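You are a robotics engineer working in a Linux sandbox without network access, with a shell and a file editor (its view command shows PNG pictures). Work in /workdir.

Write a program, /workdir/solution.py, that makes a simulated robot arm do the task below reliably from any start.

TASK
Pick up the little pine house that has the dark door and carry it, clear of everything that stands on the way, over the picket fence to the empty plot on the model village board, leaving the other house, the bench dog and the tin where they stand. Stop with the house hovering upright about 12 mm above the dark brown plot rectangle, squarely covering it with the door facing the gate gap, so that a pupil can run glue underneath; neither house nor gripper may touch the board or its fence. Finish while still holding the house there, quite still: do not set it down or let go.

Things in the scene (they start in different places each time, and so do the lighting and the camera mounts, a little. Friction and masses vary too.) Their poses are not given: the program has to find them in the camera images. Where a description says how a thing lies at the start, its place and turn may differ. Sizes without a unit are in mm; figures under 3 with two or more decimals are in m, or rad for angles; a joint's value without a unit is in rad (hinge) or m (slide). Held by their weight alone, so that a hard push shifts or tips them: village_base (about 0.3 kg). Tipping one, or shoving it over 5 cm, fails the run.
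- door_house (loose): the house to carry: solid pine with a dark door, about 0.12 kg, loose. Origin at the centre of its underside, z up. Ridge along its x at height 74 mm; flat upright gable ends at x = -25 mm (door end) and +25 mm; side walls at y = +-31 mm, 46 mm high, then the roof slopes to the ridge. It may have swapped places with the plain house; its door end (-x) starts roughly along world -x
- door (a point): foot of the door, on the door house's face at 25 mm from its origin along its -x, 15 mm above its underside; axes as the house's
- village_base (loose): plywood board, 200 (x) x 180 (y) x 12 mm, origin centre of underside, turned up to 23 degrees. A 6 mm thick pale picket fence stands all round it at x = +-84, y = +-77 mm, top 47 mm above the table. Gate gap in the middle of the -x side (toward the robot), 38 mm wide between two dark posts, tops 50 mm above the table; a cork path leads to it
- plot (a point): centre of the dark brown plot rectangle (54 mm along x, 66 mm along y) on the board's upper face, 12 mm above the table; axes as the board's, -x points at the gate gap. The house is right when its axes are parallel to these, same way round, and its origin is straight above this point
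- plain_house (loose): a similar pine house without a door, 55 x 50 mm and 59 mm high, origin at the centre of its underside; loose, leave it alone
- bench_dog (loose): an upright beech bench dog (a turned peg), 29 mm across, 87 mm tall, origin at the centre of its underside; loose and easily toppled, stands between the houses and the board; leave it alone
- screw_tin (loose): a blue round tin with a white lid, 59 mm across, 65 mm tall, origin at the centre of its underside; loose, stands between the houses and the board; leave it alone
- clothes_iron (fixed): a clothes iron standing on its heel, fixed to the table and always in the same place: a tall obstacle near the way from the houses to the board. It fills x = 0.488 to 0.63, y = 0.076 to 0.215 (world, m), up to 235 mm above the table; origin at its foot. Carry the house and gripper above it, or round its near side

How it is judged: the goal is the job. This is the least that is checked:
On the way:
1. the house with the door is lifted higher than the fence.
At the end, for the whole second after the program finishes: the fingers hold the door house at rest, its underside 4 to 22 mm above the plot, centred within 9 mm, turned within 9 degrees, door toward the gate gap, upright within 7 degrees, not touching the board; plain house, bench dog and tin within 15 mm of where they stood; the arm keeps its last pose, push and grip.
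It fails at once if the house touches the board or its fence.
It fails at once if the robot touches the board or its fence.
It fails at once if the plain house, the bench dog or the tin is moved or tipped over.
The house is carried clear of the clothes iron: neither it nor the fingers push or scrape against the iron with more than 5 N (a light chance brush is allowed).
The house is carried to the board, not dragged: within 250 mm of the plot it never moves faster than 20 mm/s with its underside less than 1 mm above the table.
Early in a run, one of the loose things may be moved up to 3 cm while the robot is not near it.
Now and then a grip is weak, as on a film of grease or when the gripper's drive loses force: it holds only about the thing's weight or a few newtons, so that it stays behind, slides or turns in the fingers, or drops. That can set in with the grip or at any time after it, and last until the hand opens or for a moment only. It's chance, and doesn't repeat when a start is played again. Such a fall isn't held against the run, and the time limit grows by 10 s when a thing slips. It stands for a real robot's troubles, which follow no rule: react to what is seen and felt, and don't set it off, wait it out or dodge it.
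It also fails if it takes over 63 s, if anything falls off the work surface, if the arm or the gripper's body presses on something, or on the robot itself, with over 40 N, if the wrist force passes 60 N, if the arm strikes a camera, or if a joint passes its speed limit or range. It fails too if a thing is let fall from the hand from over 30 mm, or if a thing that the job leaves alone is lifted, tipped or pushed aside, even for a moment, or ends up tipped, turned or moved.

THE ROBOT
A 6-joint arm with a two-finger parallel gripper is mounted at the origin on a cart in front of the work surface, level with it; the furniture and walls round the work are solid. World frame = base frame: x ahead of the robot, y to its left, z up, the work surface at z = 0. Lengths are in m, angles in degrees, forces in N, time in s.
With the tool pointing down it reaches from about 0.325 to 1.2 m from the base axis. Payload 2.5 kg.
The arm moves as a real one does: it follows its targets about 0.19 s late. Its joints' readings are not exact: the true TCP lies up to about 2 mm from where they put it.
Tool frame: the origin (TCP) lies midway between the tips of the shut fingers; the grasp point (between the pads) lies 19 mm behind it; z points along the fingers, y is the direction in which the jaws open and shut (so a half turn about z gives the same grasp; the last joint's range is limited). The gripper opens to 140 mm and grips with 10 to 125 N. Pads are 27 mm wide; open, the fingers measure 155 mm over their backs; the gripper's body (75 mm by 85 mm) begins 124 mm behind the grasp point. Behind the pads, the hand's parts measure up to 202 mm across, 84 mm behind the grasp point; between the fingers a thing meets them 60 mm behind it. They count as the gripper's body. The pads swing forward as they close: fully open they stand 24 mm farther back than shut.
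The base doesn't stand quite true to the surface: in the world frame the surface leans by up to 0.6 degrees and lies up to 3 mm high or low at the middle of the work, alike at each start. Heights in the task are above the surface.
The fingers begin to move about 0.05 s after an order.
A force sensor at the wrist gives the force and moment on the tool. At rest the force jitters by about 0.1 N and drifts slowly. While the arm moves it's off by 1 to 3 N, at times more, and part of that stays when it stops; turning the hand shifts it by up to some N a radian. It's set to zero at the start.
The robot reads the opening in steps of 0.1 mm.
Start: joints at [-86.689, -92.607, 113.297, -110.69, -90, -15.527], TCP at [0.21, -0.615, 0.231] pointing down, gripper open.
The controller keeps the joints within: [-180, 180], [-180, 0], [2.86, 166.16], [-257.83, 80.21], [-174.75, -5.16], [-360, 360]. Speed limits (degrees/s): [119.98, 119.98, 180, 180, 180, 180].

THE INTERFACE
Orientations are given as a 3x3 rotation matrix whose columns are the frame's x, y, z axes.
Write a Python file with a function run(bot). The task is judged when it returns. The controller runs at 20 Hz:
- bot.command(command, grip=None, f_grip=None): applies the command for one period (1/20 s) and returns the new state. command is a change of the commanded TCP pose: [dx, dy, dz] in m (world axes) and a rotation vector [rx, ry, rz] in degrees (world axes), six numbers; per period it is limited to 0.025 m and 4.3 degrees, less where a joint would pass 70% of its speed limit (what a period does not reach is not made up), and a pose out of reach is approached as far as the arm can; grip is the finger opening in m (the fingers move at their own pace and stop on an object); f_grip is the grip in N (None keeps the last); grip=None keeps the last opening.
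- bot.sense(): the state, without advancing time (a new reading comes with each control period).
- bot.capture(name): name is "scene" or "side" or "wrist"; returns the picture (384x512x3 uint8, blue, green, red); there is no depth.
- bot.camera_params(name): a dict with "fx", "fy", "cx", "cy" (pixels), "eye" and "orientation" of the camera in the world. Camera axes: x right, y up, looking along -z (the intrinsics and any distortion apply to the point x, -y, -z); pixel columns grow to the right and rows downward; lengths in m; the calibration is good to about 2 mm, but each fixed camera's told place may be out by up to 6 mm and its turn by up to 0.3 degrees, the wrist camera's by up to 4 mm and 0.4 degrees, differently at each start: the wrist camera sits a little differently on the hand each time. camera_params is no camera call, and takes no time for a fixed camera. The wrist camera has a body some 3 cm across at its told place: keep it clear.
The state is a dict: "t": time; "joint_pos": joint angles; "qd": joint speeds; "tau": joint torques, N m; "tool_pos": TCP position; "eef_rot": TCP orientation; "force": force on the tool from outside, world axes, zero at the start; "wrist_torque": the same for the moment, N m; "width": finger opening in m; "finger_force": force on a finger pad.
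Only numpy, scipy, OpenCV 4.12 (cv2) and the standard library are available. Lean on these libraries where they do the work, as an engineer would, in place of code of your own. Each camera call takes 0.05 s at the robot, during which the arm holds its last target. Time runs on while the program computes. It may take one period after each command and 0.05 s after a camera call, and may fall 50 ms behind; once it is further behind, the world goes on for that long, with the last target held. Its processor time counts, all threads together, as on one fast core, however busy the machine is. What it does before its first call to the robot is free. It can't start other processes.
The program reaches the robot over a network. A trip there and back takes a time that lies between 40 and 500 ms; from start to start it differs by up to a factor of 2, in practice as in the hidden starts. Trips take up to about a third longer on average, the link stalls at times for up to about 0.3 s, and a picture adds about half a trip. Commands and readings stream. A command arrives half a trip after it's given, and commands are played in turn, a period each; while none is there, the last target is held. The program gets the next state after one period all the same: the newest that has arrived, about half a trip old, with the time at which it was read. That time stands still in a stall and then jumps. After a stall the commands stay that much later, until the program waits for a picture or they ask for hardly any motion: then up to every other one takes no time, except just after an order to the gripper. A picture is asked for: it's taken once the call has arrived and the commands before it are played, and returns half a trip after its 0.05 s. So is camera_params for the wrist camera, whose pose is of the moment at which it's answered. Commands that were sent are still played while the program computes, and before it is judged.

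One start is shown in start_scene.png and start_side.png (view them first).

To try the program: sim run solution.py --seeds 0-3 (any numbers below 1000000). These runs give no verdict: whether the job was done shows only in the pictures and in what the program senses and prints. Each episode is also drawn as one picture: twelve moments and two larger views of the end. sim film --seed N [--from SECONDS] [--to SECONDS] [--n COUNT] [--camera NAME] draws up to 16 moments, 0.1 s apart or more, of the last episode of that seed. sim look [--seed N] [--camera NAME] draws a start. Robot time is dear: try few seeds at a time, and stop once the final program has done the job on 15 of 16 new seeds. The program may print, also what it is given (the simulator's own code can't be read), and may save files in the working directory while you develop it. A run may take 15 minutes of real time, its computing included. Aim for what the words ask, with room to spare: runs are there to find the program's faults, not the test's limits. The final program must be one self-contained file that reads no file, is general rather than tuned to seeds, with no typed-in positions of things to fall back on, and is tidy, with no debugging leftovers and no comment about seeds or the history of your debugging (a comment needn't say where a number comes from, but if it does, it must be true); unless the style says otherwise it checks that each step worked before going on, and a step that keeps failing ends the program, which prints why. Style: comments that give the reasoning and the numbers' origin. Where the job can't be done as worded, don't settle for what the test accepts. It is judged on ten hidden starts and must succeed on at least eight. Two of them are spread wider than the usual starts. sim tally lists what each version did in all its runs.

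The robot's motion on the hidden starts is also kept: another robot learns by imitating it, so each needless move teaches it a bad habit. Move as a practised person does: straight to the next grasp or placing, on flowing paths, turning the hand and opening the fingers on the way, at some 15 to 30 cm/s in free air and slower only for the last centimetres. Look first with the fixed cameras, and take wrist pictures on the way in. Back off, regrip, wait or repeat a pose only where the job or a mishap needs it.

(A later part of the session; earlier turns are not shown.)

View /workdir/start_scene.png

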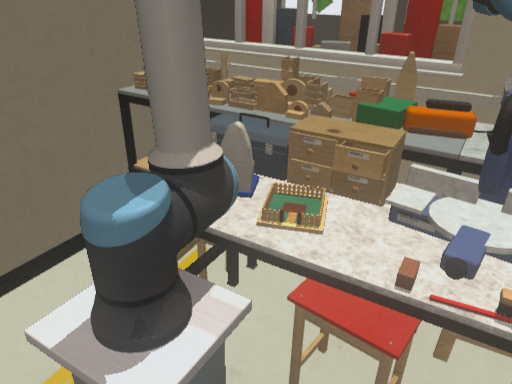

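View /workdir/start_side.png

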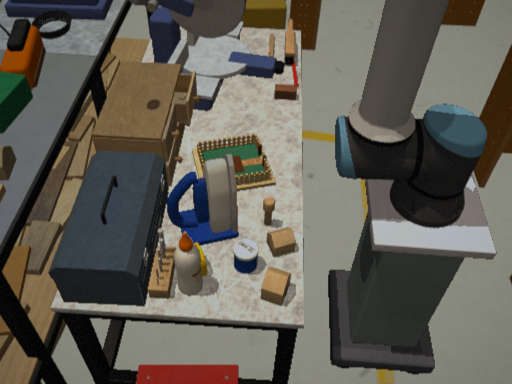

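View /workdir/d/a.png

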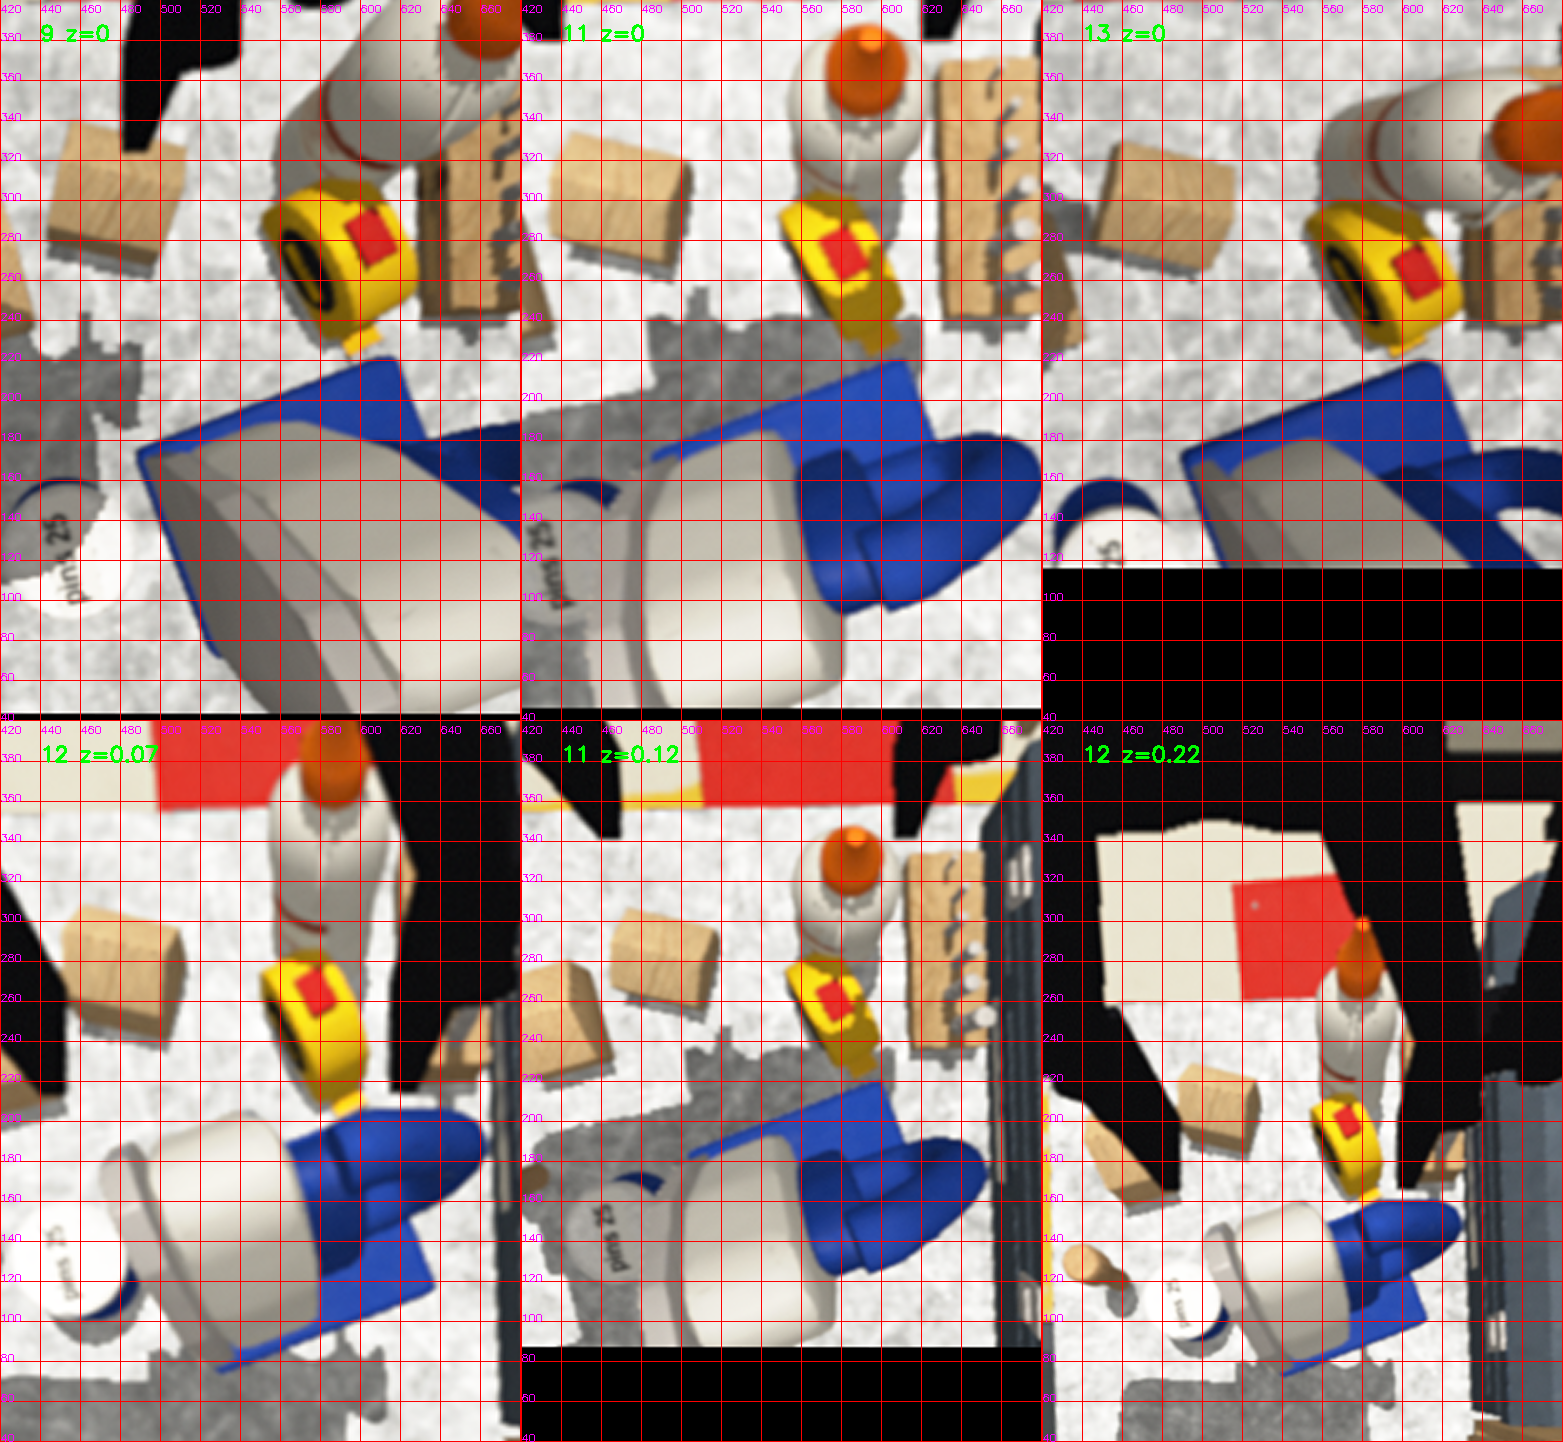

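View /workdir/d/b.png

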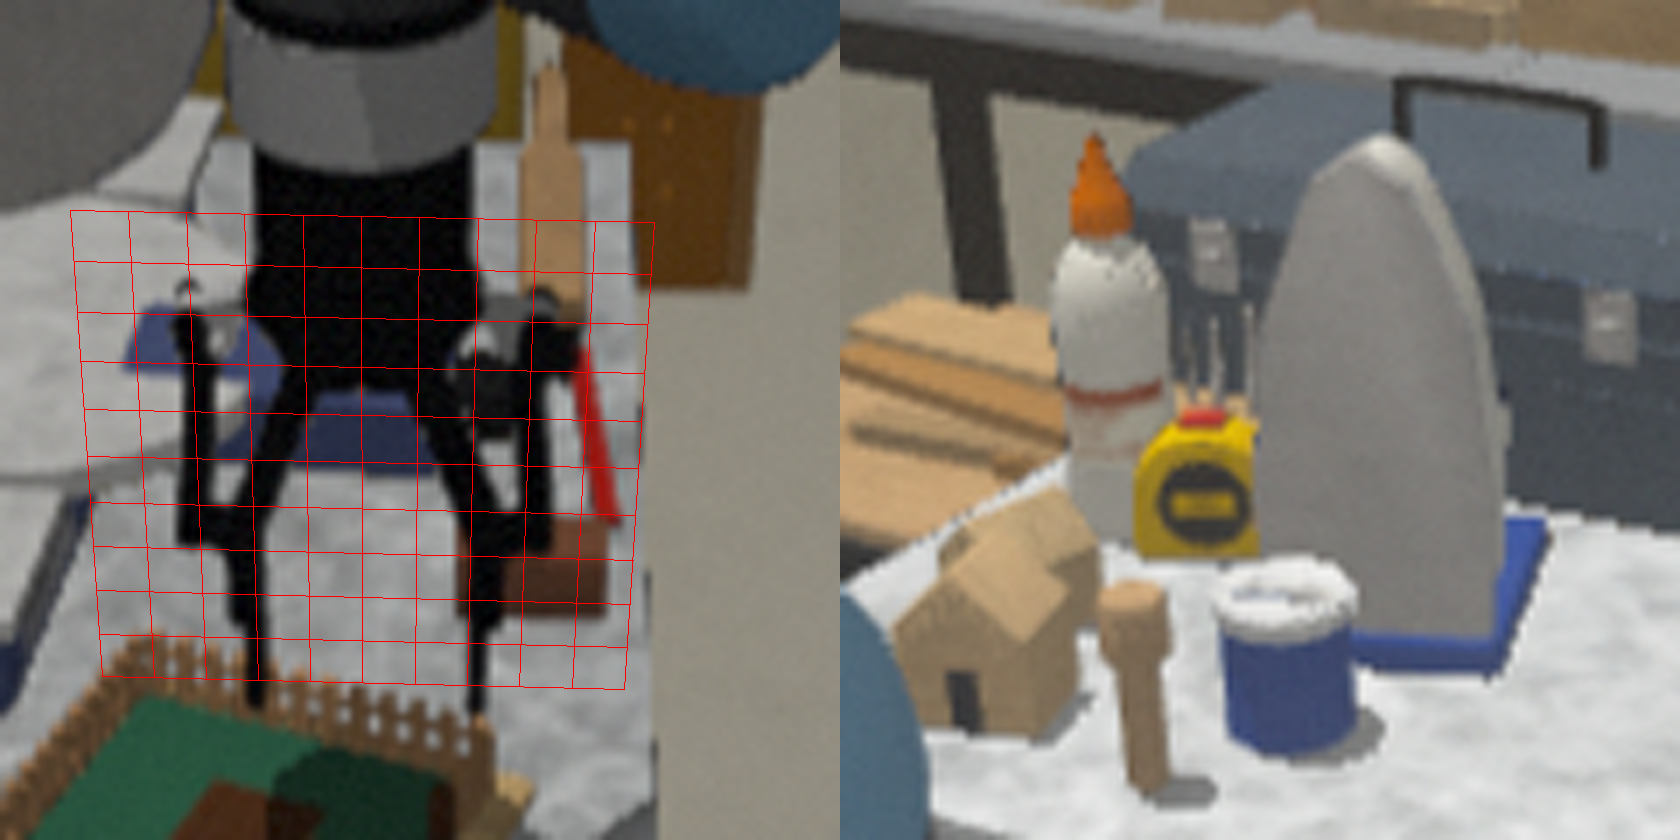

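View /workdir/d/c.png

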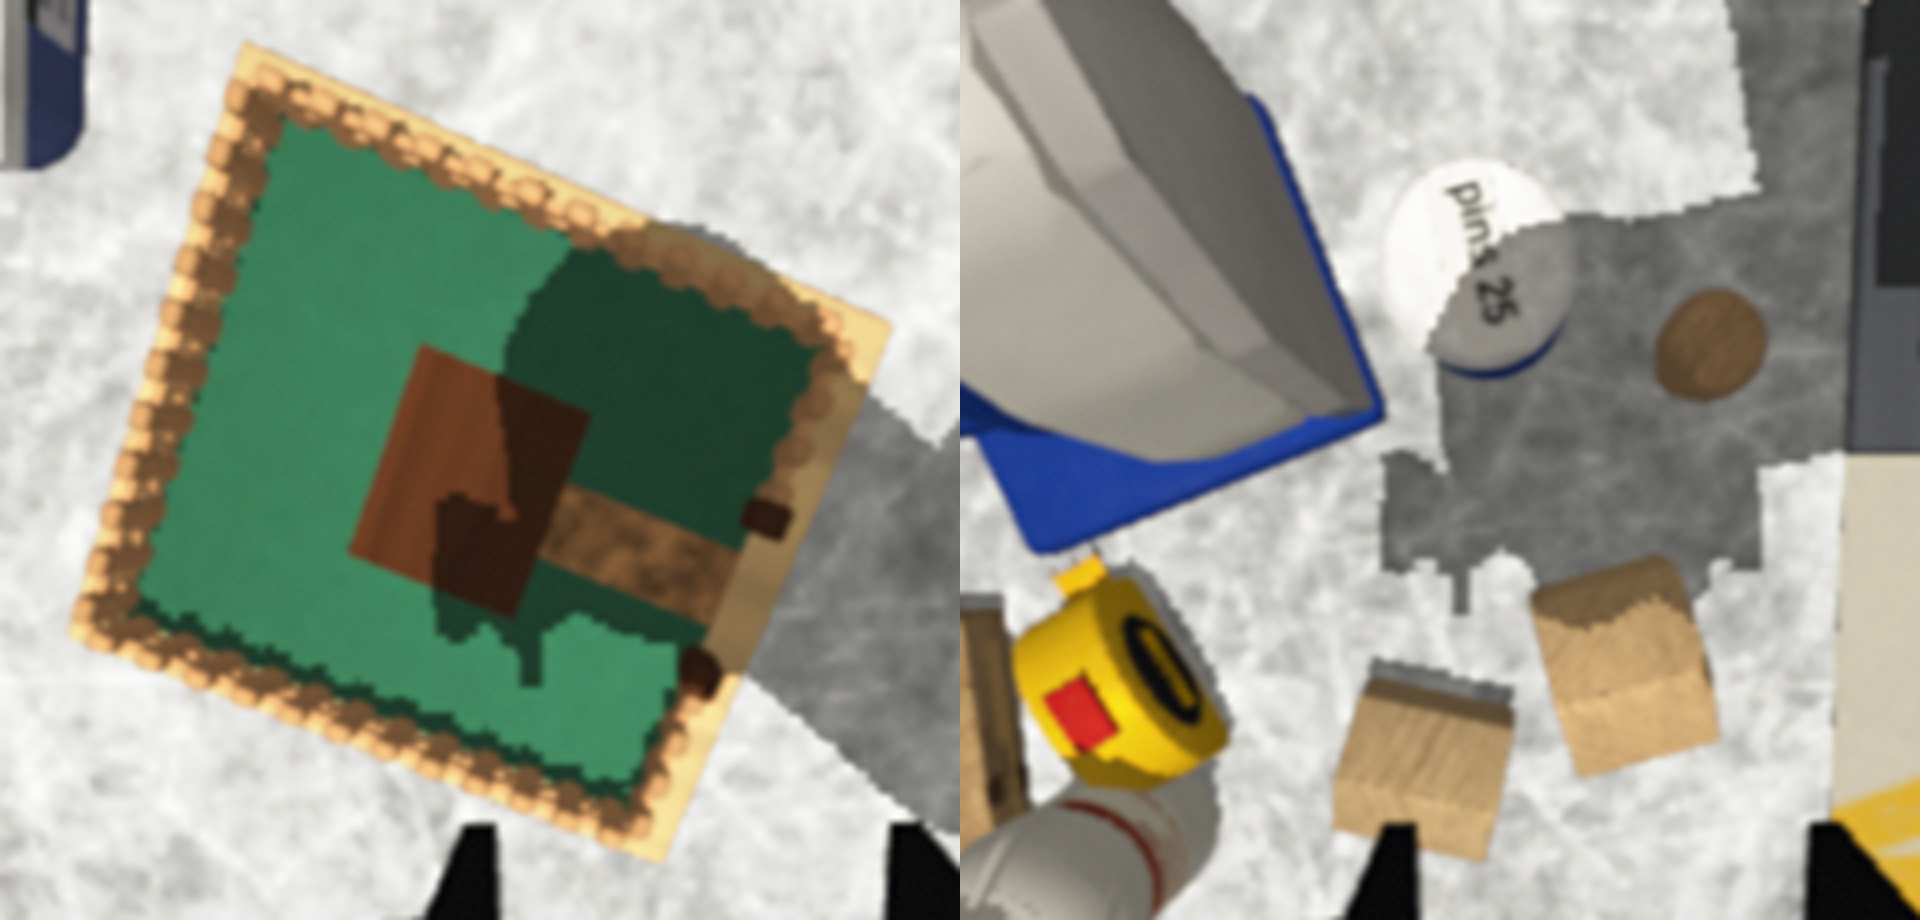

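```bash
cd /workdir; cat > dev/p1.py <<'E'
"""Pick up the pine house with the door and hold it 12 mm above the plot on the village board.

The fixed cameras give the first places of all things. One wrist picture on the way down to the
house and one on the way down to the plot refine them. Things are found by sliding their
silhouettes over colour-ratio maps, which shadows hardly change. Poses are 4x4 matrices; lengths
are in metres and angles in degrees.
"""
import cv2
import numpy as np
from scipy.ndimage import convolve1d
from scipy.spatial.transform import Rotation

cv2.setNumThreads(1)  # all threads count against the clock, so more of them gain nothing

PERIOD = 0.05
FAST, NEAR, SLOW = 0.28, 0.16, 0.05  # m/s: free air, among things, last centimetres
TURN_RATE = 55.0       # degrees/s, under the controller's 4.3 degrees a period
GRIP_FORCE = 60.0      # fifty times the house's weight, harmless to solid pine
HOVER = 0.012          # asked gap between house and plot
BOARD_TOP = 0.012
CARRY_HEIGHT = 0.125   # of the house's underside: 38 mm over the bench dog, the tallest loose thing
LOOK_HEIGHT = 0.15     # of the fingertips for the picture of the house: 63 mm over the bench dog
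MIN_REACH = 0.35       # the arm's inner limit of 0.325 plus a margin


class Failure(Exception):
    """A step failed and trying it again would not help."""


# ---------------------------------------------------------------- geometry

def pose(position=(0, 0, 0), rotation=np.eye(3)):
    T = np.eye(4)
    T[:3, :3], T[:3, 3] = rotation, position
    return T


def turn(axis, angle):
    return Rotation.from_euler(axis, angle, degrees=True).as_matrix()


def apply(T, points):
    return np.asarray(points) @ T[:3, :3].T + T[:3, 3]


def shifted(T, offset):
    return pose(T[:3, 3] + offset, T[:3, :3])


def at_height(T, z):
    return shifted(T, [0, 0, z - T[2, 3]])


def yaw_of(T):
    return np.degrees(np.arctan2(T[1, 0], T[0, 0]))


def angle_between(A, B):
    return np.degrees(Rotation.from_matrix(A[:3, :3].T @ B[:3, :3]).magnitude())


def on_table(x, y, yaw=0.0):
    """Pose of a thing standing at x, y. The surface's lean is the same at each start; this plane
    was measured by touching the surface with the shut fingers at four places."""
    return pose([x, y, -0.0019 - 0.0013 * x + 0.009 * y], turn("z", yaw))


def house_corners(half_length, half_width, eaves, ridge):
    gable = [(-half_width, 0), (half_width, 0), (half_width, eaves), (0, ridge), (-half_width, eaves)]
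    return np.array([(x, y, z) for x in (-half_length, half_length) for y, z in gable])


def cylinder(radius, bottom, top):
    around = np.linspace(0, 2 * np.pi, 16, endpoint=False)
    return np.array([(radius * np.cos(a), radius * np.sin(a), z) for z in (bottom, top) for a in around])


def block(half_x, half_y, bottom, top, centre_x=0.0):
    return np.array([(centre_x + x, y, z) for z in (bottom, top)
                     for x in (-half_x, half_x) for y in (-half_y, half_y)])


# A look is a list of convex parts, each painted over the last: +1 where the colour sought must
# show, -1 where it must not, 0 where either may. Sizes that the task does not give (the plain
# house's eaves, the dog's shank, the tin's lid, the path) are estimated from pictures.
HOUSE = house_corners(0.025, 0.031, 0.046, 0.074)
LOOKS = {
    "door house": [(HOUSE, 1)],
    "plain house": [(house_corners(0.0275, 0.025, 0.037, 0.059), 1)],
    "bench dog": [(cylinder(0.0095, 0, 0.06), 1), (cylinder(0.0145, 0.06, 0.087), 1)],
    "tin": [(cylinder(0.028, 0, 0.056), 1), (cylinder(0.0295, 0.056, 0.065), -1)],
    "board": [(block(0.081, 0.074, BOARD_TOP, BOARD_TOP), 1),
              (block(0.027, 0.033, BOARD_TOP, BOARD_TOP), -1),
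              (block(0.027, 0.014, BOARD_TOP, BOARD_TOP, -0.054), -1)]
             + [(block(0.003, 0.08, BOARD_TOP, 0.047, x), 0) for x in (-0.084, 0.084)]
             + [(block(0.087, 0.003, BOARD_TOP, 0.047) + [0, y, 0], 0) for y in (-0.077, 0.077)],
}
COLOURS = {"door house": "wood", "plain house": "wood", "bench dog": "wood", "tin": "blue", "board": "green"}

# Obstacles are upright prisms with rounded corners: half x, half y, rounding radius, height.
BULK = {
    "door house": (0.025, 0.031, 0, 0.074),
    "plain house": (0.0275, 0.025, 0, 0.059),
    "bench dog": (0, 0, 0.0145, 0.087),
    "tin": (0, 0, 0.0295, 0.065),
    "board": (0.1, 0.09, 0, 0.05),
}
# What is fixed to the bench, measured in wrist pictures. The iron stands askew within the
# box that the task gives, which leaves room for the fingers at that box's corner.
FIXTURES = [
    (on_table(0.568, 0.145, 20), (0.066, 0.054, 0, 0.235)),  # clothes iron
    (on_table(0.583, 0.325), (0, 0, 0.029, 0.205)),          # glue bottle
    (on_table(0.578, 0.262, 30), (0.018, 0.037, 0, 0.078)),  # tape measure
    (on_table(0.83, 0.0), (0.2, 0.5, 0, 0.22)),              # drawers, drills and toolbox at the back
]
BENCH = (0.32, 0.60, -0.42, 0.42)  # x and y range of the free surface in front of those


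def clearance(points, obstacles):
    """Distance of each point from the nearest obstacle (negative inside)."""
    nearest = np.full(points.shape[:-1], np.inf)
    for T, (half_x, half_y, radius, height) in obstacles:
        local = (points - T[:3, 3]) @ T[:3, :3]
        dx, dy = np.abs(local[..., 0]) - half_x, np.abs(local[..., 1]) - half_y
        side = np.hypot(np.maximum(dx, 0), np.maximum(dy, 0)) + np.minimum(np.maximum(dx, dy), 0) - radius
        top = local[..., 2] - height
        distance = np.where((side > 0) & (top > 0), np.hypot(side, top), np.maximum(side, top))
        nearest = np.minimum(nearest, distance)
    return nearest


def obstacles_of(things, without=()):
    return FIXTURES + [(T, BULK[name]) for name, T in things.items() if name not in without]


def tip_setback(opening):
    """How far the fingertips stand behind the TCP; a parabola through the stated 24 mm at 140 mm."""
    return 0.024 * (opening / 0.14) ** 2


def hand_points(opening):
    """Points on the outside of the fingers, the gripper's body and the camera, in the tool frame.
    The steps of the fingers' backs were measured in a picture from the side camera."""
    points = []
    for back, half_x, thickness in [(0, 0.0135, 0.0075), (0.014, 0.0135, 0.0075), (0.028, 0.0135, 0.014),
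                                    (0.044, 0.0135, 0.014), (0.058, 0.018, 0.031), (0.085, 0.018, 0.031)]:
        points += [(x, side * y, -back - tip_setback(opening)) for x in (-half_x, 0, half_x)
                   for side in (-1, 1) for y in (opening / 2, opening / 2 + thickness)]
    points += [(x, y, -back) for back in (0.12, 0.15, 0.18) for x in (-0.02, 0.02) for y in (-0.069, 0.069)]
    camera = block(0.016, 0.016, -0.24, -0.208, 0.081) + [0, -0.012, 0]
    return np.vstack([points, cylinder(0.045, -0.143, -0.19), cylinder(0.05, -0.23, -0.28), camera])


# ---------------------------------------------------------------- seeing

def paint(shape, polygons, rim):
    """Template from (pixel points, value) parts, with a rim of -1 that is `rim` pixels wide."""
    fine = 3  # drawn finer and shrunk, so that edges fall between pixels
    size = (shape[0] * fine, shape[1] * fine)
    values, covered = np.zeros(size, np.float32), np.zeros(size, np.uint8)
    for points, value in polygons:
        hull = cv2.convexHull(np.round(((points + 0.5) * fine - 0.5) * 16).astype(np.int32))
        cv2.fillConvexPoly(values, hull, float(value), shift=4)
        cv2.fillConvexPoly(covered, hull, 1, shift=4)
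    width = 2 * int(round(rim * fine)) + 1
    values -= cv2.dilate(covered, np.ones((width, width), np.uint8)) - covered
    return cv2.resize(values, shape[::-1], interpolation=cv2.INTER_AREA)


def peak_offset(scores, index):
    """Where the parabola through a maximum and its two neighbours peaks, relative to `index`."""
    if not 0 < index < len(scores) - 1:
        return 0.0
    before, at, after = scores[index - 1:index + 2]
    return 0.5 * (before - after) / min(before - 2 * at + after, -1e-9) if min(before, after) > -1 else 0.0


class View:
    """One picture with its camera. Colour maps run from -1 (not that colour) to +1; 0 is unknown."""

    def __init__(self, image, params, camera):
        self.image = image.astype(np.float32)
        self.camera = camera
        self.intrinsics = np.array([[params["fx"], 0, -params["cx"]],
                                    [0, -params["fy"], -params["cy"]], [0, 0, -1]])
        blue, green, red = cv2.split(self.image)
        total = blue + green + red + 15  # the offset calms the ratios in dark places
        self.black = np.maximum(np.maximum(blue, green), red) < 24  # only the gripper is as dark
        self.hidden = cv2.dilate(self.black.astype(np.uint8), np.ones((3, 3), np.uint8))
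        self.ratios = {"wood": (red - blue) / total, "blue": (blue - red) / total,
                       "green": (green - red) / total}

    def project(self, points):
        rays = apply(np.linalg.inv(self.camera), points) @ self.intrinsics.T
        return rays[:, :2] / rays[:, 2:]

    def hide(self, points):
        """Treat what lies within the outline of these points as unknown."""
        cv2.fillConvexPoly(self.hidden, cv2.convexHull(np.round(self.project(points)).astype(np.int32)), 1)

    def colour_map(self, colour):
        """The bench is nearly grey, so its median ratio is the tint of the light. The thresholds
        lie about halfway from there to the palest wood, tin and lawn seen in sample pictures."""
        x0, x1, y0, y1 = BENCH
        bench = np.mgrid[x0:x1:20j, y0:y1:40j, 0:0:1j].reshape(3, -1).T
        u, v = np.round(self.project(bench)).astype(int).T
        seen = (u >= 0) & (u < self.image.shape[1]) & (v >= 0) & (v < self.image.shape[0])
        samples = self.ratios["wood"][v[seen], u[seen]]
        greyish = samples[np.abs(samples) < 0.09]
        tint = np.median(greyish) if greyish.size else 0.0
        threshold = {"wood": tint + 0.07, "blue": 0.09 - tint, "green": 0.04}[colour]
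        return np.clip((self.ratios[colour] - np.float32(threshold)) / 0.04, -1, 1) * (self.hidden == 0)

    def locate(self, look, colour, area, yaws, cell, taken=()):
        """Best place of a look within `area` (x and y range) and `yaws`, off the `taken` obstacles.

        The colour map is warped onto the level plane through the thing's middle, where its
        silhouette hardly changes with its place. Returns the pose and a score, 1 if perfect."""
        x0, x1, y0, y1 = area
        middle = np.array([(x0 + x1) / 2, (y0 + y1) / 2])
        eye = self.camera[:3, 3]
        heights = look[0][0][:, 2]
        level = on_table(*middle)[2, 3] + (heights.min() + heights.max()) / 2
        rim = 0.007 / cell

        def flatten(points):
            return (eye[:2] + (points - eye)[:, :2] * (level - eye[2]) / (points[:, 2:] - eye[2]) - middle) / cell

        outlines = [[(flatten(apply(on_table(*middle, yaw), part)), value) for part, value in look] for yaw in yaws]
        half = int(max(np.abs(points).max() for parts in outlines for points, _ in parts) + rim + 2)
        xs, ys = np.arange(x0, x1 + cell / 2, cell), np.arange(y0, y1 + cell / 2, cell)
        plane = np.array([[cell, 0, x0 - half * cell], [0, cell, y0 - half * cell], [0, 0, level], [0, 0, 1]])
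        flat = cv2.warpPerspective(colour, self.intrinsics @ np.linalg.inv(self.camera)[:3] @ plane,
                                   (len(xs) + 2 * half, len(ys) + 2 * half),
                                   flags=cv2.INTER_LINEAR | cv2.WARP_INVERSE_MAP)
        scores = []
        for parts in outlines:
            template = paint((2 * half + 1,) * 2, [(points + half, value) for points, value in parts], rim)
            scores.append(cv2.matchTemplate(flat, template, cv2.TM_CCORR) / np.abs(template).sum())
        scores = np.array(scores)
        # Nothing stands with its centre nearer than the dog's radius to another thing.
        scores[:, clearance(np.stack(np.meshgrid(xs, ys, 0.01), -1)[:, :, 0], taken) < 0.014] = -1
        k, j, i = np.unravel_index(scores.argmax(), scores.shape)
        yaw = np.interp(k + peak_offset(scores.max((1, 2)), k), np.arange(len(yaws)), yaws)
        return on_table(xs[i] + cell * peak_offset(scores[k, j], i),
                        ys[j] + cell * peak_offset(scores[k, :, i], j), yaw), scores[k, j, i]


def around(T, reach):
    return T[0, 3] - reach, T[0, 3] + reach, T[1, 3] - reach, T[1, 3] + reach


def refine(view, name, colour, guess, reach, yaw_reach, taken=()):
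    """Search near a guess, then once more, finely, with the silhouette as seen at the place found."""
    for cell, yaw_step in ((0.003, 6.0), (0.0015, 2.0)):
        count = 0 if name in ("bench dog", "tin") else int(np.ceil(yaw_reach / yaw_step))
        guess, score = view.locate(LOOKS[name], colour, around(guess, reach),
                                   yaw_of(guess) + yaw_step * np.arange(-count, count + 1), cell, taken)
        reach, yaw_reach = 0.009, 6.0
    return guess, score


def find_board(view):
    """The gate is toward the robot and the board turned by at most 23 degrees."""
    green = view.colour_map("green")
    guess, _ = view.locate(LOOKS["board"], green, BENCH, [-20, 0, 20], 0.008)
    return refine(view, "board", green, guess, 0.024, 18)


def find_things(view, board):
    """Places of the houses, the dog and the tin, and the door house's score.

    The two largest wooden things are the houses. The door is mostly turned away from the side
    camera, so they are told apart by size; its end is the one toward world -x, as the task says."""
    view.hide(apply(board, block(0.1, 0.09, 0, 0.03)))
    wood = view.colour_map("wood")
    things = {"board": board}
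    taken = obstacles_of(things)
    fits = []
    for _ in range(2):
        guess, _ = view.locate(LOOKS["door house"], wood, BENCH, np.arange(-60, 61, 20), 0.004, taken)
        fits.append({name: refine(view, name, wood, guess, 0.018, 42, taken)
                     for name in ("door house", "plain house")})
        taken = taken + [(guess, BULK["door house"])]
    plain, door = sorted(fits, key=lambda fit: fit["door house"][1] - fit["plain house"][1])
    things["door house"], house_score = door["door house"]
    things["plain house"] = plain["plain house"][0]
    for name in ("door house", "plain house"):
        view.hide(apply(things[name], LOOKS[name][0][0]))
    for name in ("tin", "bench dog"):
        colour, taken = view.colour_map(COLOURS[name]), obstacles_of(things)
        guess, _ = view.locate(LOOKS[name], colour, BENCH, [0], 0.004, taken)
        place, score = refine(view, name, colour, guess, 0.012, 0, taken)
        DBG.append((name, round(float(score), 2)))
        if score > 0.4:  # if not, it stands hidden behind the iron, away from the houses
            things[name] = place
    DBG.append([[round(float(f[n][1]), 2) for n in f] for f in (door, plain)])
    return things, house_score
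DBG = []
E
cat > dev/t1.py <<'E'
import sys,pickle,time; sys.path.insert(0,'dev')
from p1 import *
D=pickle.load(open('d/probe0.pkl','rb')); im0,p=D['side']
def mk(im,p): return View(im,p,pose(p['eye'],p['orientation']))
def draw(im,v,things,k=3):
    im=cv2.resize(im,None,fx=k,fy=k,interpolation=cv2.INTER_CUBIC)
    for n,T in things.items():
        for part,val in LOOKS[n][:3]:
            cv2.polylines(im,[cv2.convexHull(((v.project(apply(T,part))+.5)*k).astype(np.int32))],True,(0,0,255) if n=='door house' else (255,255,0))
    return im
if __name__=='__main__':
  t=time.process_time(); b,sc=find_board(mk(*D['scene'])); print(b[:3,3],yaw_of(b),sc,time.process_time()-t)
  sift=cv2.SIFT_create(); k0,d0=sift.detectAndCompute(im0,None); out=[]; A=[]
  for s in range(30):
    im=cv2.imread(f'd/looks/s{s}.png'); k,d=sift.detectAndCompute(im,None)
    m=[a for a,b in cv2.BFMatcher().knnMatch(d,d0,2) if a.distance<.75*b.distance]
    H,_=cv2.findHomography(np.float32([k[a.queryIdx].pt for a in m]),np.float32([k0[a.trainIdx].pt for a in m]),cv2.RANSAC,3)
    im=cv2.warpPerspective(im,H,(512,384)); v=mk(im,p)
    t=time.process_time(); b,sc=find_board(v); DBG.clear(); th,hs=find_things(v,b); A.append(th)
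    print(s,round(float(sc),2),DBG,th['door house'][:2,3].round(3),round(yaw_of(th['door house'])),round(time.process_time()-t,2))
    out.append(draw(im,v,th)[330:990,500:900])
  pickle.dump(A,open('d/things.pkl','wb'))
  cv2.imwrite('d/a.png',cv2.resize(np.vstack([np.hstack(out[k:k+8]) for k in (0,8,16,22)]),None,fx=.65,fy=.65,interpolation=cv2.INTER_AREA))
E
python3 dev/t1.py
```

View /workdir/d/a.png

```text
[ 0.50920952 -0.22772515 -0.0046115 ] -23.24617779254913 0.93637085 0.03909143100000001
0 0.93 [('tin', 0.93), ('bench dog', 0.83), [[0.91, 0.81], [0.4, 0.58]]] [0.392 0.251] 13 0.1
1 0.93 [('tin', 0.93), ('bench dog', 0.83), [[0.9, 0.79], [0.41, 0.59]]] [0.43  0.285] -23 0.1
2 0.58 [('tin', 0.73), ('bench dog', 0.83), [[0.9, 0.79], [0.43, 0.61]]] [0.383 0.355] -16 0.1
3 0.94 [('tin', 0.91), ('bench dog', 0.82), [[0.8, 0.78], [0.4, 0.57]]] [0.481 0.311] 59 0.1
4 0.94 [('tin', 0.84), ('bench dog', 0.73), [[0.87, 0.75], [0.38, 0.55]]] [0.435 0.348] 4 0.1
5 0.95 [('tin', 0.91), ('bench dog', 0.78), [[0.87, 0.77], [0.43, 0.61]]] [0.394 0.22 ] -35 0.1
6 0.9 [('tin', 0.92), ('bench dog', 0.79), [[0.9, 0.8], [0.42, 0.59]]] [0.398 0.219] 6 0.1
7 0.6 [('tin', 0.81), ('bench dog', 0.72), [[0.91, 0.77], [0.65, 0.87]]] [0.435 0.346] 6 0.09
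8 0.81 [('tin', 0.65), ('bench dog', 0.67), [[0.82, 0.74], [0.36, 0.51]]] [0.388 0.227] -4 0.1
9 0.6 [('tin', 0.46), ('bench dog', 0.73), [[0.85, 0.81], [0.31, 0.47]]] [0.477 0.257] 36 0.1
10 0.76 [('tin', 0.61), ('bench dog', 0.69), [[0.81, 0.72], [0.36, 0.51]]] [0.37  0.303] 17 0.1
11 0.88 [('tin', 0.91), ('bench dog', 0.81), [[0.86, 0.76], [0.41, 0.59]]] [0.391 0.29 ] -31 0.1
12 0.88 [('tin', 0.84), ('bench dog', 0.78), [[0.88, 0.77], [0.4, 0.57]]] [0.417 0.286] -9 0.1
13 0.93 [('tin', 0.93), ('bench dog', 0.81), [[0.89, 0.77], [0.41, 0.58]]] [0.477 0.339] -29 0.1
14 0.84 [('tin', 0.95), ('bench dog', 0.8), [[0.91, 0.81], [0.45, 0.63]]] [0.486 0.349] 29 0.1
15 0.94 [('tin', 0.9), ('bench dog', 0.76), [[0.86, 0.75], [0.4, 0.58]]] [0.363 0.295] -5 0.1
16 0.85 [('tin', 0.87), ('bench dog', 0.8), [[0.89, 0.78], [0.42, 0.6]]] [0.43  0.253] -6 0.1
17 0.9 [('tin', 0.79), ('bench dog', 0.57), [[0.88, 0.79], [0.41, 0.59]]] [0.418 0.17 ] 4 0.11
18 0.78 [('tin', 0.71), ('bench dog', 0.74), [[0.88, 0.78], [0.41, 0.59]]] [0.468 0.248] 2 0.11
19 0.93 [('tin', 0.93), ('bench dog', 0.82), [[0.93, 0.79], [0.42, 0.6]]] [0.398 0.349] 5 0.1
20 0.83 [('tin', 0.92), ('bench dog', 0.84), [[0.91, 0.8], [0.4, 0.58]]] [0.481 0.278] 23 0.11
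21 0.72 [('tin', 0.94), ('bench dog', 0.73), [[0.89, 0.77], [0.43, 0.61]]] [0.449 0.231] -38 0.11
22 0.93 [('tin', 0.8), ('bench dog', 0.62), [[0.76, 0.75], [0.36, 0.47]]] [0.393 0.329] 23 0.11
23 0.92 [('tin', 0.95), ('bench dog', 0.87), [[0.91, 0.8], [0.43, 0.61]]] [0.486 0.333] -10 0.11
24 0.95 [('tin', 0.91), ('bench dog', 0.79), [[0.84, 0.76], [0.71, 0.81]]] [0.419 0.344] -3 0.1
25 0.92 [('tin', 0.63), ('bench dog', 0.76), [[0.88, 0.78], [0.64, 0.86]]] [0.424 0.238] -2 0.1
26 0.59 [('tin', 0.64), ('bench dog', 0.82), [[0.88, 0.78], [0.4, 0.58]]] [0.475 0.327] -1 0.1
27 0.61 [('tin', 0.91), ('bench dog', 0.81), [[0.9, 0.78], [0.42, 0.59]]] [0.431 0.263] -6 0.1
28 0.91 [('tin', 0.65), ('bench dog', 0.83), [[0.92, 0.78], [0.42, 0.59]]] [0.474 0.348] 11 0.1
29 0.92 [('tin', 0.89), ('bench dog', 0.78), [[0.84, 0.76], [0.73, 0.77]]] [0.383 0.269] 3 0.09
```

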